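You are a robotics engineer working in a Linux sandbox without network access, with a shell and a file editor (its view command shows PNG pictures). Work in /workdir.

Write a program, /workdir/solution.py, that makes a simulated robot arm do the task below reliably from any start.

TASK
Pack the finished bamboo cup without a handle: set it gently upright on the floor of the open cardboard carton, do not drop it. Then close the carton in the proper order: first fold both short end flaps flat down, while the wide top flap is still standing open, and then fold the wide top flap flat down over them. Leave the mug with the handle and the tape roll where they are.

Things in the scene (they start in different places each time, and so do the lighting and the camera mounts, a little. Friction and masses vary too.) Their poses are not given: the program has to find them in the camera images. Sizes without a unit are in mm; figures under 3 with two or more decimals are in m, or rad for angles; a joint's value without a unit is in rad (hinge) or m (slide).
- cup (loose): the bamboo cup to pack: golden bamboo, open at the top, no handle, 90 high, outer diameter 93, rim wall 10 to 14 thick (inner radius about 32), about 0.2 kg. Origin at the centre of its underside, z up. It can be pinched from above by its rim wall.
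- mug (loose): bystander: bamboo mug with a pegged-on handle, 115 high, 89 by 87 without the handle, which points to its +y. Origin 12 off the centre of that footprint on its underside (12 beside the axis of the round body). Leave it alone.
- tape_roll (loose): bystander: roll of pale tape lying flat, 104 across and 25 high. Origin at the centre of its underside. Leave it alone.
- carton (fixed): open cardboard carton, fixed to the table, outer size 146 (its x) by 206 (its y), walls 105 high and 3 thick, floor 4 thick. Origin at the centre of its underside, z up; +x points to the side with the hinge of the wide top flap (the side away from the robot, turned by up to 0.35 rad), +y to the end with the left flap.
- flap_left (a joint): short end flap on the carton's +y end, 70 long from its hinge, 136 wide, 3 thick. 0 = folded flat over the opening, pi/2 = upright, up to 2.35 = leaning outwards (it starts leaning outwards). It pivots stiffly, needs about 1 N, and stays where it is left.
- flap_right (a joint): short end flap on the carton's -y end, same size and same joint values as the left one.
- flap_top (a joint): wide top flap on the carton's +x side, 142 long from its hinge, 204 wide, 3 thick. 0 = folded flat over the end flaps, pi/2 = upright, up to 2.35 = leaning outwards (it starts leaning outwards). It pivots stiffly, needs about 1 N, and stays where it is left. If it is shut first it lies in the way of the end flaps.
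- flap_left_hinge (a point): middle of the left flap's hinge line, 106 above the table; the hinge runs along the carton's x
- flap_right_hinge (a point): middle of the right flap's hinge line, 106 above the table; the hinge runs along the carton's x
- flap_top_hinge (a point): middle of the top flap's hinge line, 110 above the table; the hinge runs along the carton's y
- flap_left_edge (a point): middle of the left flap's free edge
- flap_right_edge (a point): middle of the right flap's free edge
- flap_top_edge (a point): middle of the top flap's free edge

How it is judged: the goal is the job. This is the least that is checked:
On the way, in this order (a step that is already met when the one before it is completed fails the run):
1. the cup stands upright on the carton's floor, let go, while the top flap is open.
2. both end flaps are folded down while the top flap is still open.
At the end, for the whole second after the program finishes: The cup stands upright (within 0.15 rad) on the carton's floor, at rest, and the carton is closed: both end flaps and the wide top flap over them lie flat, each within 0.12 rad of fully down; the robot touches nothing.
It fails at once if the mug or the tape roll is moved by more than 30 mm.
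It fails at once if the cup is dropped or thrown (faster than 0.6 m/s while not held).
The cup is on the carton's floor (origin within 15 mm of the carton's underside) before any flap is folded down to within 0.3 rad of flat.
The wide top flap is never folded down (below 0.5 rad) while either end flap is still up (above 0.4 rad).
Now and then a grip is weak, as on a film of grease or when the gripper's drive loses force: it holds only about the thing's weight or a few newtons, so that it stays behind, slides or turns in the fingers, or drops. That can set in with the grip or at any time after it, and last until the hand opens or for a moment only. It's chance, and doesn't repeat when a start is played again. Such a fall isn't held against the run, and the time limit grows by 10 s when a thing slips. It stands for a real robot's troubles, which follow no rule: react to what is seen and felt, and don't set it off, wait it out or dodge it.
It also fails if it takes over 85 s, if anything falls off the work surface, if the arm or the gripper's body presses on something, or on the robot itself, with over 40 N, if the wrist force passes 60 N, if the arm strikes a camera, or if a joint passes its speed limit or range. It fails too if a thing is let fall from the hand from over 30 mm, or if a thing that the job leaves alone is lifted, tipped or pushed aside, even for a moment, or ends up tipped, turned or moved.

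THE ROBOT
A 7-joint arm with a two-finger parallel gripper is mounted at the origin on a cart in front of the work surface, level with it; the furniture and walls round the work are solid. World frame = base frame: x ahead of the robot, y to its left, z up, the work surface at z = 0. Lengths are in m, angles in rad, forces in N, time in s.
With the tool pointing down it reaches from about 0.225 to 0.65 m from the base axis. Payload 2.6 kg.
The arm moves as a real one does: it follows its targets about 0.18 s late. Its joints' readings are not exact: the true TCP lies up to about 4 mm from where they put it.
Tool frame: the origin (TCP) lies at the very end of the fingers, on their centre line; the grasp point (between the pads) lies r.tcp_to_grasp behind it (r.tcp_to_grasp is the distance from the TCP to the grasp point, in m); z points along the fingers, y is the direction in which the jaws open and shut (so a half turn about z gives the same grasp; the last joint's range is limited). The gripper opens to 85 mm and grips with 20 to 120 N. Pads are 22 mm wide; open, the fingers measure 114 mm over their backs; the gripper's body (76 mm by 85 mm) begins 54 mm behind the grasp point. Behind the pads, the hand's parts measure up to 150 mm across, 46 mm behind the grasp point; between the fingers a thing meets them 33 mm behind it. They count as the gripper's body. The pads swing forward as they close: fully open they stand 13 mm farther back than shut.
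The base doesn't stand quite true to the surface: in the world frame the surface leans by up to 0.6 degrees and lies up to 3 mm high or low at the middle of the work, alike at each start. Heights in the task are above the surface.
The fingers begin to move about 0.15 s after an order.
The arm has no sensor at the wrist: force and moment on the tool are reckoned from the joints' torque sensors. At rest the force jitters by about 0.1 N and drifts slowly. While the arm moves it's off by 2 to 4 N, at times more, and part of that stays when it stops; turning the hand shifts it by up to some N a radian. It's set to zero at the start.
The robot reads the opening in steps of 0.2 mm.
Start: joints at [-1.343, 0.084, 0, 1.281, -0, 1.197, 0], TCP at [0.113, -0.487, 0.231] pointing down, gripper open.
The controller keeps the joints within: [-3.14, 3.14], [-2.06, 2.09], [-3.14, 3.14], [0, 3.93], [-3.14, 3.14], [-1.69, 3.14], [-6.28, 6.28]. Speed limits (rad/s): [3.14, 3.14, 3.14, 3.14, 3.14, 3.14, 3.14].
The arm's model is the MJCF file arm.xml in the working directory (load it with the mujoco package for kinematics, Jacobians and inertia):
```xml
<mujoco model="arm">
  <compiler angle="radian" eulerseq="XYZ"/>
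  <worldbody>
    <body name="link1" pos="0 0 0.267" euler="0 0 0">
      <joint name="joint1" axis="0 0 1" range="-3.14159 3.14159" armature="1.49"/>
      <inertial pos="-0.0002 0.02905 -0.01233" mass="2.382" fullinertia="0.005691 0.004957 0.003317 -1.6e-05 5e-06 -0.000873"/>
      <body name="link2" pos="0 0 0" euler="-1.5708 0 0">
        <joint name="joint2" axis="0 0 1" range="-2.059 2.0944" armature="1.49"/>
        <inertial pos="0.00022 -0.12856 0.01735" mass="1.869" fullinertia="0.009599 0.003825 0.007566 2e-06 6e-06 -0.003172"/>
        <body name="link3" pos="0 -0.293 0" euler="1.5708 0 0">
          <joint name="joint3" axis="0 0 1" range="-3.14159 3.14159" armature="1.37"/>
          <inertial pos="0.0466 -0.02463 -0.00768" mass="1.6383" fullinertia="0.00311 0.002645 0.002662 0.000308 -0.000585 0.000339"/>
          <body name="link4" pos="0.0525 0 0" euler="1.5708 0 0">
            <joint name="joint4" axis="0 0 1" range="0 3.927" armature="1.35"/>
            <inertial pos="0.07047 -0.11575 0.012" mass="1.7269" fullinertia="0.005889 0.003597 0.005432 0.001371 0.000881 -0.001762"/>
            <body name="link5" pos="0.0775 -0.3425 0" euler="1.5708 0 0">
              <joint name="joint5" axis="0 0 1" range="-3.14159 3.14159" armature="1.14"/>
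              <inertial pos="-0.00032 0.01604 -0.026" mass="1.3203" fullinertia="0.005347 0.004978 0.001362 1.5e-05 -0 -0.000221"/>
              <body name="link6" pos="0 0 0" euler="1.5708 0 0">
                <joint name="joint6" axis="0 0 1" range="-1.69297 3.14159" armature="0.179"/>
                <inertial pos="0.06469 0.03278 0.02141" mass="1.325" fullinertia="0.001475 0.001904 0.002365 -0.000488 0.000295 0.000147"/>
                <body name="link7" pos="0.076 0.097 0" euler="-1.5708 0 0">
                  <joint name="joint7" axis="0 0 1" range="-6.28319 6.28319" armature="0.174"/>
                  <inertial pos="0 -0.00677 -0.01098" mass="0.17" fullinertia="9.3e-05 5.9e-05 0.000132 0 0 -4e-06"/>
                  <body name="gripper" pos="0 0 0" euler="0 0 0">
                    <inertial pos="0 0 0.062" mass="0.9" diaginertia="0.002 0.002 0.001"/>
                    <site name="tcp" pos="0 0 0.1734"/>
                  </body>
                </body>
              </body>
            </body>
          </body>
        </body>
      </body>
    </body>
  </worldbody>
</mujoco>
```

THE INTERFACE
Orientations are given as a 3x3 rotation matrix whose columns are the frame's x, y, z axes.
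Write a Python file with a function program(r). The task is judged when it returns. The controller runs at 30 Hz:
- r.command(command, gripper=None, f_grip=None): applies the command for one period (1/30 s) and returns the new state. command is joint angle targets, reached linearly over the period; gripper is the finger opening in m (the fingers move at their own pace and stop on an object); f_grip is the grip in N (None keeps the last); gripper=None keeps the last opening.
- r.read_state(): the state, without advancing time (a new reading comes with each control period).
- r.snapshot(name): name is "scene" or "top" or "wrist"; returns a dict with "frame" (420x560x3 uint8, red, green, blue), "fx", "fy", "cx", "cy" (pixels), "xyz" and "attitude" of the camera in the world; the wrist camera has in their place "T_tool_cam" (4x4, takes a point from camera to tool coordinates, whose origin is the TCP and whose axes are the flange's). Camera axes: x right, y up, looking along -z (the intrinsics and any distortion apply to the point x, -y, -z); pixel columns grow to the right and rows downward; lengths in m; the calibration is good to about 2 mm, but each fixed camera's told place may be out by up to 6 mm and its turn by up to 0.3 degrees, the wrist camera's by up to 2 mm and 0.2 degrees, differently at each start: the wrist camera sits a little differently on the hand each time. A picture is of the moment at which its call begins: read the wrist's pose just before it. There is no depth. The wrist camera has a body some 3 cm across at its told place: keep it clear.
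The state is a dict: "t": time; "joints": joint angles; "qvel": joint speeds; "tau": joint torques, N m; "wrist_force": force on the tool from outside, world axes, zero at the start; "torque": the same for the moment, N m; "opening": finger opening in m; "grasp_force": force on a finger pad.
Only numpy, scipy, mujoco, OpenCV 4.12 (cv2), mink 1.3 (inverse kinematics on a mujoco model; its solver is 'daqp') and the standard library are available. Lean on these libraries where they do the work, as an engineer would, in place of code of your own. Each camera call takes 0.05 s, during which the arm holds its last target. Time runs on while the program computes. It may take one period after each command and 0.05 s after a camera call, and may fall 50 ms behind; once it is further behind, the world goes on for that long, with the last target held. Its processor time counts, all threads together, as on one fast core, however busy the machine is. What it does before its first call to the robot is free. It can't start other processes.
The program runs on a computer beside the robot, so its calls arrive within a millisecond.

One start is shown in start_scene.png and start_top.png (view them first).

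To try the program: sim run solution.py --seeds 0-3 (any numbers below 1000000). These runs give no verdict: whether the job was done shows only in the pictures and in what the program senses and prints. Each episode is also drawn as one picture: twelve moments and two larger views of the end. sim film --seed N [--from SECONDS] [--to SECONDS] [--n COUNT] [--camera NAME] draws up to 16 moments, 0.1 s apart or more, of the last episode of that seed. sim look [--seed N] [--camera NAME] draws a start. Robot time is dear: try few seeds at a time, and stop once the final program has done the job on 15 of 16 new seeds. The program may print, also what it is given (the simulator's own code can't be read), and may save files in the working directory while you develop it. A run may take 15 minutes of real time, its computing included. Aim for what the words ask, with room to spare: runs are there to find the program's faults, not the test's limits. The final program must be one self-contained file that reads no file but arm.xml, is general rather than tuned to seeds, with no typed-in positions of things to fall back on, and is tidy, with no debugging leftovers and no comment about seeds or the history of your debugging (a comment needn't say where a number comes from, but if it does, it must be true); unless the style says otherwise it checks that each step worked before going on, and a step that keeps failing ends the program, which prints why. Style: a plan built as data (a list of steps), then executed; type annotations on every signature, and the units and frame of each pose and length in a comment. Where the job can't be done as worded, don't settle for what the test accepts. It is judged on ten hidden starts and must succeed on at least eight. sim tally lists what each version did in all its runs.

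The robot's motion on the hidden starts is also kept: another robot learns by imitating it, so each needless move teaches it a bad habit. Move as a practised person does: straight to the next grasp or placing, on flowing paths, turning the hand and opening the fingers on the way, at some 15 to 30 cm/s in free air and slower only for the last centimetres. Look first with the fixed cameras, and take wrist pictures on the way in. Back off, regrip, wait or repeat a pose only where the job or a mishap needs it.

View /workdir/start_scene.png

View /workdir/start_top.png

```bash
cd /workdir; ls -la; sim --help; sim run --help; sim look --help; sim film --help; nproc; python -V
```

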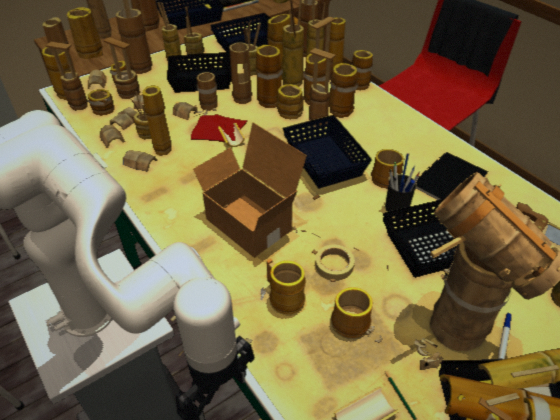

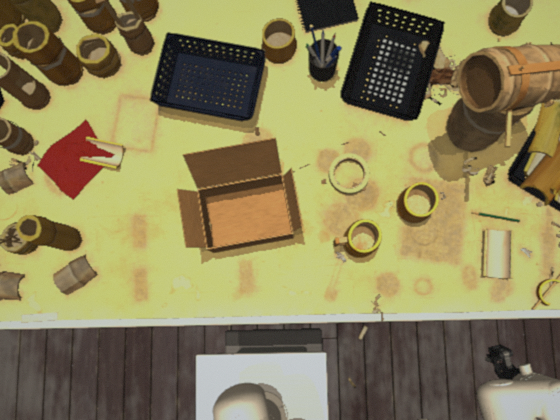

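```text
total 756
drwxr-xr-x  3 agent agent   4096 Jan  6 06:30 .
drwxr-xr-x 23 root  root    4096 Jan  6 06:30 ..
-rw-r--r--  1 agent agent   2454 Jan  1  1970 arm.xml
drwxr-xr-x  2 agent agent   4096 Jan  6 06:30 pics
-rw-r--r--  1 agent agent 387037 Jan  1  1970 start_scene.png
-rw-r--r--  1 agent agent 366486 Jan  1  1970 start_top.png
usage: sim [-h] {run,look,film,tally} ...

positional arguments:
  {run,look,film,tally}

options:
  -h, --help            show this help message and exit
usage: sim run [-h] [--seeds SEEDS] [--film] program

positional arguments:
  program

options:
  -h, --help     show this help message and exit
  --seeds SEEDS
  --film
usage: sim look [-h] [--seed SEED] [--camera CAMERA]

options:
  -h, --help       show this help message and exit
  --seed SEED
  --camera CAMERA
usage: sim film [-h] [--seed SEED] [--from START] [--to STOP] [--n N]
                [--camera CAMERA]

options:
  -h, --help       show this help message and exit
  --seed SEED
  --from START
  --to STOP
  --n N
  --camera CAMERA
4
Python 3.13.15
```

```bash
cd /workdir; for s in 0 1 2; do sim look --seed $s --camera top; done; sim look --seed 0 --camera wrist; sim look --seed 0; ls -la pics; sim tally
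```

```text
picture: /workdir/pics/look_1.png
picture: /workdir/pics/look_2.png
picture: /workdir/pics/look_3.png
picture: /workdir/pics/look_4.png
picture: /workdir/pics/look_5.png
total 1752
drwxr-xr-x 2 agent agent   4096 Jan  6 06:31 .
drwxr-xr-x 3 agent agent   4096 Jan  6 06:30 ..
-rw-r--r-- 1 agent agent 363317 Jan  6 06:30 look_1.png
-rw-r--r-- 1 agent agent 366672 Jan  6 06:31 look_2.png
-rw-r--r-- 1 agent agent 368618 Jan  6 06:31 look_3.png
-rw-r--r-- 1 agent agent 309911 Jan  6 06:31 look_4.png
-rw-r--r-- 1 agent agent 372702 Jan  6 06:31 look_5.png
no runs yet
```

```bash
cd /workdir; mkdir -p data; cat > grab.py <<'E'
import pickle, time, os, numpy as np
def program(r):
    d={n:r.snapshot(n) for n in ("top","scene","wrist")}
    d["state"]=r.read_state()
    print(r.tcp_to_grasp, [a for a in dir(r) if not a.startswith('_')])
    print({n:{k:np.round(v,4).tolist() for k,v in d[n].items() if k!='frame'} for n in ("top","scene","wrist")})
    print(d["state"])
    pickle.dump(d,open(f"data/s_{time.time_ns()}.pkl","wb"))
E
sim run grab.py --seeds 0-11; ls data pics
```

View /workdir/pics/look_4.png

```text
seed 0: ran (1.45 s)
  peaks (forces smoothed over 0.04 s; joint_speed as a share of its limit): {'wrist_N': 0.01, 'joint_speed': 0.0}
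  printed:
    0.0187 ['MotionError', 'command', 'read_state', 'snapshot', 'tcp_to_grasp']
    {'top': {'fx': 551.7989, 'fy': 551.7989, 'cx': 288.6945, 'cy': 207.4568, 'xyz': [0.2994, -0.0754, 1.3892], 'attitude': [[0.0026, 0.9854, -0.1704], [-1.0, 0.0033, 0.0039], [0.0044, 0.1704, 0.9854]]}, 'scene': {'fx': 517.1879, 'fy': 517.1879, 'cx': 282.1091, 'cy': 218.5986, 'xyz': [-0.0349, -0.8604, 1.0613], 'attitude': [[0.8053, 0.4401, -0.3973], [-0.5926, 0.5762, -0.5628], [-0.0188, 0.6887, 0.7248]]}, 'wrist': {'fx': 369.6618, 'fy': 369.6618, 'cx': 276.6918, 'cy': 213.6854, 'T_tool_cam': [[-0.0002, 0.9492, 0.3146, 0.0801], [1.0, -0.0001, 0.0009, -0.0001], [0.0008, 0.3146, -0.9492, -0.142], [0.0, 0.0, 0.0, 1.0]]}}
    {'t': 0.15, 'joints': array([-1.34299557e+00,  8.38016132e-02, -5.05145145e-07,  1.28090367e+00,
           -4.23125238e-06,  1.19709868e+00,  9.95900501e-07]), 'qvel': array([-0.00147285,  0.00032671, -0.00097944, -0.00019918,  0.00010104,
           -0.00040724, -0.00134319]), 'tau': array([-8.58299536e-02, -2.16613020e+01, -1.14162390e-01,  1.62028591e+01,
            9.10201043e-02, -1.64018181e+00,  6.66440582e-03]), 'wrist_force': array([-0.00296743,  0.03714779, -0.02656503]), 'torque': array([ 0.00433683,  0.00020868, -0.0009235 ]), 'grasp_force': 0.0, 'opening': 0.085405}
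seed 1: ran (1.45 s)
  peaks (forces smoothed over 0.04 s; joint_speed as a share of its limit): {'wrist_N': 0.01, 'joint_speed': 0.0}
  printed:
    0.0187 ['MotionError', 'command', 'read_state', 'snapshot', 'tcp_to_grasp']
    {'top': {'fx': 551.7989, 'fy': 551.7989, 'cx': 288.6945, 'cy': 207.4568, 'xyz': [0.2992, -0.0861, 1.3848], 'attitude': [[-0.0192, 0.9891, -0.1461], [-0.9998, -0.0181, 0.0088], [0.006, 0.1463, 0.9892]]}, 'scene': {'fx': 517.1879, 'fy': 517.1879, 'cx': 282.1091, 'cy': 218.5986, 'xyz': [-0.0188, -0.8421, 1.064], 'attitude': [[0.8097, 0.4212, -0.4087], [-0.5869, 0.5841, -0.5607], [0.0026, 0.6938, 0.7201]]}, 'wrist': {'fx': 369.6618, 'fy': 369.6618, 'cx': 276.6918, 'cy': 213.6854, 'T_tool_cam': [[-0.0002, 0.9492, 0.3146, 0.0801], [1.0, -0.0001, 0.0009, -0.0001], [0.0008, 0.3146, -0.9492, -0.142], [0.0, 0.0, 0.0, 1.0]]}}
    {'t': 0.15, 'joints': array([-1.34300287e+00,  8.37948072e-02,  7.97263276e-07,  1.28089991e+00,
           -1.73505785e-06,  1.19710146e+00,  8.13004635e-08]), 'qvel': array([ 7.15424369e-04, -2.76232135e-03, -8.36181157e-04,  7.05382396e-05,
            1.49768369e-03,  1.63990054e-03,  6.84124130e-04]), 'tau': array([-6.44720943e-02, -2.16746164e+01, -1.34212144e-01,  1.62078086e+01,
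            5.65257510e-02, -1.58783678e+00,  2.03110995e-02]), 'wrist_force': array([ 0.03387504, -0.01832767,  0.0012939 ]), 'torque': array([-0.00294698, -0.00013363, -0.0050717 ]), 'grasp_force': 0.0, 'opening': 0.085405}
seed 2: ran (1.45 s)
  peaks (forces smoothed over 0.04 s; joint_speed as a share of its limit): {'wrist_N': 0.01, 'joint_speed': 0.0}
  printed:
    0.0187 ['MotionError', 'command', 'read_state', 'snapshot', 'tcp_to_grasp']
    {'top': {'fx': 551.7989, 'fy': 551.7989, 'cx': 288.6945, 'cy': 207.4568, 'xyz': [0.2854, -0.0935, 1.4136], 'attitude': [[-0.0291, 0.9857, -0.1661], [-0.9996, -0.0296, -0.0006], [-0.0055, 0.166, 0.9861]]}, 'scene': {'fx': 517.1879, 'fy': 517.1879, 'cx': 282.1091, 'cy': 218.5986, 'xyz': [-0.0396, -0.8607, 1.0698], 'attitude': [[0.8149, 0.4165, -0.403], [-0.5795, 0.5948, -0.5572], [0.0076, 0.6876, 0.7261]]}, 'wrist': {'fx': 369.6618, 'fy': 369.6618, 'cx': 276.6918, 'cy': 213.6854, 'T_tool_cam': [[-0.0002, 0.9492, 0.3146, 0.0801], [1.0, -0.0001, 0.0009, -0.0001], [0.0008, 0.3146, -0.9492, -0.142], [0.0, 0.0, 0.0, 1.0]]}}
    {'t': 0.15, 'joints': array([-1.34299462e+00,  8.37969252e-02,  4.91633631e-06,  1.28089586e+00,
            1.25093971e-06,  1.19709750e+00,  5.82893103e-06]), 'qvel': array([-0.00282761,  0.00199372,  0.00105396,  0.00104663, -0.00186706,
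            0.00139677, -0.00334866]), 'tau': array([-7.69584741e-02, -2.16926419e+01, -1.23457972e-01,  1.62121351e+01,
            3.04810138e-02, -1.60062073e+00, -8.20222374e-03]), 'wrist_force': array([-0.03932786, -0.01095014, -0.00556572]), 'torque': array([ 0.0034379 , -0.00430307, -0.0025144 ]), 'grasp_force': 0.0, 'opening': 0.085405}
seed 3: ran (1.45 s)
  peaks (forces smoothed over 0.04 s; joint_speed as a share of its limit): {'wrist_N': 0.01, 'joint_speed': 0.0}
  printed:
    0.0187 ['MotionError', 'command', 'read_state', 'snapshot', 'tcp_to_grasp']
    {'top': {'fx': 551.7989, 'fy': 551.7989, 'cx': 288.6945, 'cy': 207.4568, 'xyz': [0.3006, -0.094, 1.4086], 'attitude': [[-0.0124, 0.9881, -0.1533], [-0.9999, -0.0126, -0.0006], [-0.0025, 0.1533, 0.9882]]}, 'scene': {'fx': 517.1879, 'fy': 517.1879, 'cx': 282.1091, 'cy': 218.5986, 'xyz': [-0.0301, -0.849, 1.0741], 'attitude': [[0.8329, 0.3852, -0.3974], [-0.5529, 0.611, -0.5666], [0.0246, 0.6916, 0.7219]]}, 'wrist': {'fx': 369.6618, 'fy': 369.6618, 'cx': 276.6918, 'cy': 213.6854, 'T_tool_cam': [[-0.0002, 0.9492, 0.3146, 0.0801], [1.0, -0.0001, 0.0009, -0.0001], [0.0008, 0.3146, -0.9492, -0.142], [0.0, 0.0, 0.0, 1.0]]}}
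    {'t': 0.15, 'joints': array([-1.34299351e+00,  8.38105413e-02,  2.18390862e-06,  1.28089452e+00,
           -9.40139607e-07,  1.19709241e+00, -6.38155837e-07]), 'qvel': array([-0.0012138 , -0.00044355,  0.00083725,  0.00115328,  0.00196358,
            0.00223729,  0.00093589]), 'tau': array([ -0.05709459, -21.68269126,  -0.10211774,  16.20680983,
             0.07468274,  -1.65239114,  -0.03632391]), 'wrist_force': array([-0.01001959, -0.03311535, -0.0565482 ]), 'torque': array([-0.00327872,  0.00452845, -0.00404385]), 'grasp_force': 0.0, 'opening': 0.085405}
seed 4: ran (1.45 s)
  peaks (forces smoothed over 0.04 s; joint_speed as a share of its limit): {'wrist_N': 0.01, 'joint_speed': 0.0}
  printed:
    0.0187 ['MotionError', 'command', 'read_state', 'snapshot', 'tcp_to_grasp']
    {'top': {'fx': 551.7989, 'fy': 551.7989, 'cx': 288.6945, 'cy': 207.4568, 'xyz': [0.3014, -0.0879, 1.3814], 'attitude': [[-0.0326, 0.9845, -0.1721], [-0.9995, -0.0312, 0.0112], [0.0056, 0.1724, 0.985]]}, 'scene': {'fx': 517.1879, 'fy': 517.1879, 'cx': 282.1091, 'cy': 218.5986, 'xyz': [-0.0236, -0.8382, 1.0856], 'attitude': [[0.8115, 0.4275, -0.3984], [-0.5843, 0.6023, -0.544], [0.0074, 0.6742, 0.7385]]}, 'wrist': {'fx': 369.6618, 'fy': 369.6618, 'cx': 276.6918, 'cy': 213.6854, 'T_tool_cam': [[-0.0002, 0.9492, 0.3146, 0.0801], [1.0, -0.0001, 0.0009, -0.0001], [0.0008, 0.3146, -0.9492, -0.142], [0.0, 0.0, 0.0, 1.0]]}}
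    {'t': 0.15, 'joints': array([-1.34300011e+00,  8.38000278e-02,  6.89939699e-06,  1.28090869e+00,
           -5.69828378e-06,  1.19709194e+00, -1.18231152e-06]), 'qvel': array([ 0.0011308 , -0.00010156,  0.00182537, -0.00064295, -0.00045528,
            0.00412505, -0.00078128]), 'tau': array([-9.37829749e-02, -2.17083764e+01, -1.63671375e-01,  1.61976568e+01,
            6.10967722e-02, -1.59950151e+00, -1.47671553e-02]), 'wrist_force': array([ 0.07945295, -0.0294011 ,  0.06320968]), 'torque': array([-0.00403218, -0.00692616, -0.00361606]), 'grasp_force': 0.0, 'opening': 0.085405}
seed 5: ran (1.45 s)
  peaks (forces smoothed over 0.04 s; joint_speed as a share of its limit): {'wrist_N': 0.01, 'joint_speed': 0.0}
  printed:
    0.0187 ['MotionError', 'command', 'read_state', 'snapshot', 'tcp_to_grasp']
    {'top': {'fx': 551.7989, 'fy': 551.7989, 'cx': 288.6945, 'cy': 207.4568, 'xyz': [0.2757, -0.0876, 1.4113], 'attitude': [[-0.0197, 0.9839, -0.1777], [-0.9998, -0.0188, 0.0063], [0.0029, 0.1777, 0.9841]]}, 'scene': {'fx': 517.1879, 'fy': 517.1879, 'cx': 282.1091, 'cy': 218.5986, 'xyz': [-0.028, -0.8328, 1.0625], 'attitude': [[0.798, 0.4327, -0.4195], [-0.6027, 0.5674, -0.5611], [-0.0048, 0.7006, 0.7135]]}, 'wrist': {'fx': 369.6618, 'fy': 369.6618, 'cx': 276.6918, 'cy': 213.6854, 'T_tool_cam': [[-0.0002, 0.9492, 0.3146, 0.0801], [1.0, -0.0001, 0.0009, -0.0001], [0.0008, 0.3146, -0.9492, -0.142], [0.0, 0.0, 0.0, 1.0]]}}
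    {'t': 0.15, 'joints': array([-1.34299762e+00,  8.38051720e-02, -1.84229690e-06,  1.28090124e+00,
            8.29026094e-06,  1.19710172e+00, -4.75241320e-06]), 'qvel': array([ 0.00115411, -0.00238696,  0.00038716,  0.00168166, -0.00164937,
            0.00016886, -0.00017744]), 'tau': array([-5.81669068e-02, -2.16444816e+01, -1.30386382e-01,  1.61861499e+01,
            5.51280166e-02, -1.61094960e+00, -2.00380377e-03]), 'wrist_force': array([-0.08977665, -0.11867534,  0.04292321]), 'torque': array([-0.01479091,  0.00412355, -0.00090039]), 'grasp_force': 0.0, 'opening': 0.085405}
seed 6: ran (1.45 s)
  peaks (forces smoothed over 0.04 s; joint_speed as a share of its limit): {'wrist_N': 0.01, 'joint_speed': 0.0}
  printed:
    0.0187 ['MotionError', 'command', 'read_state', 'snapshot', 'tcp_to_grasp']
    {'top': {'fx': 551.7989, 'fy': 551.7989, 'cx': 288.6945, 'cy': 207.4568, 'xyz': [0.2835, -0.1063, 1.4122], 'attitude': [[0.0237, 0.9864, -0.1625], [-0.9997, 0.0235, -0.0027], [0.0011, 0.1626, 0.9867]]}, 'scene': {'fx': 517.1879, 'fy': 517.1879, 'cx': 282.1091, 'cy': 218.5986, 'xyz': [-0.0173, -0.8325, 1.0866], 'attitude': [[0.8043, 0.4373, -0.4024], [-0.5942, 0.5825, -0.5546], [-0.0081, 0.6852, 0.7284]]}, 'wrist': {'fx': 369.6618, 'fy': 369.6618, 'cx': 276.6918, 'cy': 213.6854, 'T_tool_cam': [[-0.0002, 0.9492, 0.3146, 0.0801], [1.0, -0.0001, 0.0009, -0.0001], [0.0008, 0.3146, -0.9492, -0.142], [0.0, 0.0, 0.0, 1.0]]}}
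    {'t': 0.15, 'joints': array([-1.34300109e+00,  8.38004671e-02,  3.25654639e-06,  1.28089950e+00,
            3.87937832e-06,  1.19709838e+00, -9.62242742e-06]), 'qvel': array([ 0.00082048, -0.00084112,  0.00033605,  0.00335157, -0.0002102 ,
           -0.00024186,  0.00061462]), 'tau': array([ -0.09879157, -21.69668709,  -0.16454173,  16.19266874,
             0.06786689,  -1.60818754,  -0.03094984]), 'wrist_force': array([ 0.05604487, -0.01269561, -0.05655532]), 'torque': array([0.0020867 , 0.00158956, 0.00473205]), 'grasp_force': 0.0, 'opening': 0.085405}
seed 7: ran (1.45 s)
  peaks (forces smoothed over 0.04 s; joint_speed as a share of its limit): {'wrist_N': 0.01, 'joint_speed': 0.0}
  printed:
    0.0187 ['MotionError', 'command', 'read_state', 'snapshot', 'tcp_to_grasp']
    {'top': {'fx': 551.7989, 'fy': 551.7989, 'cx': 288.6945, 'cy': 207.4568, 'xyz': [0.3005, -0.0771, 1.3815], 'attitude': [[-0.0157, 0.988, -0.1536], [-0.9995, -0.0114, 0.0293], [0.0272, 0.154, 0.9877]]}, 'scene': {'fx': 517.1879, 'fy': 517.1879, 'cx': 282.1091, 'cy': 218.5986, 'xyz': [-0.0488, -0.8538, 1.0581], 'attitude': [[0.7902, 0.4389, -0.4278], [-0.6128, 0.5586, -0.559], [-0.0064, 0.7039, 0.7103]]}, 'wrist': {'fx': 369.6618, 'fy': 369.6618, 'cx': 276.6918, 'cy': 213.6854, 'T_tool_cam': [[-0.0002, 0.9492, 0.3146, 0.0801], [1.0, -0.0001, 0.0009, -0.0001], [0.0008, 0.3146, -0.9492, -0.142], [0.0, 0.0, 0.0, 1.0]]}}
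    {'t': 0.15, 'joints': array([-1.34300701e+00,  8.38044820e-02,  1.40416228e-07,  1.28090009e+00,
           -1.12107810e-06,  1.19709910e+00,  4.78995672e-08]), 'qvel': array([-1.20768841e-03, -9.68585394e-04, -9.35721236e-04,  5.53447827e-05,
           -1.37136416e-03,  3.22954125e-03, -1.49846194e-05]), 'tau': array([-6.06964856e-02, -2.17008507e+01, -9.65802604e-02,  1.62077957e+01,
            8.18516099e-02, -1.60872214e+00,  4.74930558e-03]), 'wrist_force': array([-0.04764923, -0.00773393, -0.09857558]), 'torque': array([0.00023442, 0.00344809, 0.00738064]), 'grasp_force': 0.0, 'opening': 0.085405}
seed 8: ran (1.45 s)
  peaks (forces smoothed over 0.04 s; joint_speed as a share of its limit): {'wrist_N': 0.01, 'joint_speed': 0.0}
  printed:
    0.0187 ['MotionError', 'command', 'read_state', 'snapshot', 'tcp_to_grasp']
    {'top': {'fx': 551.7989, 'fy': 551.7989, 'cx': 288.6945, 'cy': 207.4568, 'xyz': [0.2746, -0.0812, 1.4031], 'attitude': [[-0.0287, 0.983, -0.1814], [-0.9995, -0.0261, 0.0167], [0.0117, 0.1817, 0.9833]]}, 'scene': {'fx': 517.1879, 'fy': 517.1879, 'cx': 282.1091, 'cy': 218.5986, 'xyz': [-0.0499, -0.8409, 1.0813], 'attitude': [[0.7985, 0.4205, -0.4308], [-0.6016, 0.5828, -0.5463], [0.0214, 0.6954, 0.7183]]}, 'wrist': {'fx': 369.6618, 'fy': 369.6618, 'cx': 276.6918, 'cy': 213.6854, 'T_tool_cam': [[-0.0002, 0.9492, 0.3146, 0.0801], [1.0, -0.0001, 0.0009, -0.0001], [0.0008, 0.3146, -0.9492, -0.142], [0.0, 0.0, 0.0, 1.0]]}}
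    {'t': 0.15, 'joints': array([-1.34299815e+00,  8.37997935e-02,  3.46738772e-06,  1.28090131e+00,
            4.74998901e-06,  1.19709705e+00, -2.60995944e-07]), 'qvel': array([0.00131933, 0.00079581, 0.00094344, 0.00012445, 0.00085517,
           0.00142064, 0.00178116]), 'tau': array([-9.50302150e-02, -2.16636713e+01, -1.32044745e-01,  1.61791653e+01,
            6.34862914e-02, -1.64267183e+00, -3.64756346e-03]), 'wrist_force': array([-0.06555424, -0.08781395, -0.09048887]), 'torque': array([-0.00310807, -0.00160845,  0.00200857]), 'grasp_force': 0.0, 'opening': 0.085405}
seed 9: ran (1.45 s)
  peaks (forces smoothed over 0.04 s; joint_speed as a share of its limit): {'wrist_N': 0.01, 'joint_speed': 0.0}
  printed:
    0.0187 ['MotionError', 'command', 'read_state', 'snapshot', 'tcp_to_grasp']
    {'top': {'fx': 551.7989, 'fy': 551.7989, 'cx': 288.6945, 'cy': 207.4568, 'xyz': [0.2733, -0.0924, 1.4085], 'attitude': [[0.0102, 0.9834, -0.1809], [-0.9999, 0.0083, -0.0112], [-0.0095, 0.181, 0.9834]]}, 'scene': {'fx': 517.1879, 'fy': 517.1879, 'cx': 282.1091, 'cy': 218.5986, 'xyz': [-0.0384, -0.8283, 1.0618], 'attitude': [[0.8035, 0.4317, -0.4098], [-0.5952, 0.5849, -0.551], [0.0018, 0.6867, 0.727]]}, 'wrist': {'fx': 369.6618, 'fy': 369.6618, 'cx': 276.6918, 'cy': 213.6854, 'T_tool_cam': [[-0.0002, 0.9492, 0.3146, 0.0801], [1.0, -0.0001, 0.0009, -0.0001], [0.0008, 0.3146, -0.9492, -0.142], [0.0, 0.0, 0.0, 1.0]]}}
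    {'t': 0.15, 'joints': array([-1.34300582e+00,  8.38028738e-02, -3.94394568e-06,  1.28090592e+00,
           -3.50635383e-06,  1.19709995e+00,  1.04555773e-06]), 'qvel': array([-7.43766007e-05,  1.82653463e-03, -1.49023656e-03, -2.38661455e-03,
           -1.28923843e-03,  6.17911529e-04, -1.21509356e-03]), 'tau': array([-4.14859924e-02, -2.16844523e+01, -1.17504246e-01,  1.62130563e+01,
            3.67326524e-02, -1.59945314e+00, -1.74264078e-02]), 'wrist_force': array([-0.0347022 , -0.00942036, -0.05906999]), 'torque': array([-1.51797984e-03,  8.01105431e-05, -1.95050827e-03]), 'grasp_force': 0.0, 'opening': 0.085405}
seed 10: ran (1.45 s)
  peaks (forces smoothed over 0.04 s; joint_speed as a share of its limit): {'wrist_N': 0.01, 'joint_speed': 0.0}
  printed:
    0.0187 ['MotionError', 'command', 'read_state', 'snapshot', 'tcp_to_grasp']
    {'top': {'fx': 551.7989, 'fy': 551.7989, 'cx': 288.6945, 'cy': 207.4568, 'xyz': [0.2883, -0.0913, 1.4151], 'attitude': [[-0.0292, 0.9861, -0.1634], [-0.9995, -0.0269, 0.0163], [0.0117, 0.1638, 0.9864]]}, 'scene': {'fx': 517.1879, 'fy': 517.1879, 'cx': 282.1091, 'cy': 218.5986, 'xyz': [-0.0481, -0.8393, 1.06], 'attitude': [[0.8073, 0.4094, -0.4251], [-0.5896, 0.5905, -0.551], [0.0254, 0.6955, 0.7181]]}, 'wrist': {'fx': 369.6618, 'fy': 369.6618, 'cx': 276.6918, 'cy': 213.6854, 'T_tool_cam': [[-0.0002, 0.9492, 0.3146, 0.0801], [1.0, -0.0001, 0.0009, -0.0001], [0.0008, 0.3146, -0.9492, -0.142], [0.0, 0.0, 0.0, 1.0]]}}
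    {'t': 0.15, 'joints': array([-1.34300482e+00,  8.38013387e-02, -3.26938533e-06,  1.28090314e+00,
           -3.03238400e-07,  1.19709729e+00,  1.64441837e-06]), 'qvel': array([-4.70905482e-05,  2.11878668e-03, -2.05748610e-03,  1.25838629e-03,
            7.93695451e-04,  4.00748551e-03,  2.15727734e-03]), 'tau': array([-7.78450338e-02, -2.16895399e+01, -1.23655521e-01,  1.62487900e+01,
            4.22205909e-02, -1.61529467e+00, -6.54613458e-03]), 'wrist_force': array([-0.05219326,  0.10662099, -0.00312108]), 'torque': array([-0.00103567, -0.0073289 ,  0.00445069]), 'grasp_force': 0.0, 'opening': 0.085405}
seed 11: ran (1.45 s)
  peaks (forces smoothed over 0.04 s; joint_speed as a share of its limit): {'wrist_N': 0.01, 'joint_speed': 0.0}
  printed:
    0.0187 ['MotionError', 'command', 'read_state', 'snapshot', 'tcp_to_grasp']
    {'top': {'fx': 551.7989, 'fy': 551.7989, 'cx': 288.6945, 'cy': 207.4568, 'xyz': [0.2768, -0.0892, 1.3826], 'attitude': [[0.0099, 0.9822, -0.1874], [-0.9999, 0.0103, 0.0011], [0.0031, 0.1874, 0.9823]]}, 'scene': {'fx': 517.1879, 'fy': 517.1879, 'cx': 282.1091, 'cy': 218.5986, 'xyz': [-0.0477, -0.8367, 1.0821], 'attitude': [[0.8205, 0.4052, -0.4032], [-0.5713, 0.6039, -0.5558], [0.0182, 0.6864, 0.727]]}, 'wrist': {'fx': 369.6618, 'fy': 369.6618, 'cx': 276.6918, 'cy': 213.6854, 'T_tool_cam': [[-0.0002, 0.9492, 0.3146, 0.0801], [1.0, -0.0001, 0.0009, -0.0001], [0.0008, 0.3146, -0.9492, -0.142], [0.0, 0.0, 0.0, 1.0]]}}
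    {'t': 0.15, 'joints': array([-1.34300186e+00,  8.38038484e-02,  9.23813517e-07,  1.28089386e+00,
           -5.66944383e-06,  1.19709682e+00, -5.97283433e-06]), 'qvel': array([-0.00036351, -0.00155223,  0.00113583,  0.00033872,  0.0005396 ,
            0.00164538,  0.00031351]), 'tau': array([-9.54444513e-02, -2.16742265e+01, -1.51575988e-01,  1.61857114e+01,
            8.38815127e-02, -1.57712551e+00, -7.03334593e-03]), 'wrist_force': array([ 0.01587241,  0.00376805, -0.0651684 ]), 'torque': array([-0.00355827,  0.00090812,  0.00702911]), 'grasp_force': 0.0, 'opening': 0.085405}
12 run
data:
s_1799217086594548946.pkl
s_1799217086787640593.pkl
s_1799217087034719121.pkl
s_1799217088866113840.pkl
s_1799217096323829954.pkl
s_1799217096883785051.pkl
s_1799217097195853743.pkl
s_1799217099320682410.pkl
s_1799217102976763773.pkl
s_1799217104121464061.pkl
s_1799217104777305115.pkl
s_1799217106351462772.pkl

pics:
look_1.png
look_2.png
look_3.png
look_4.png
look_5.png
```

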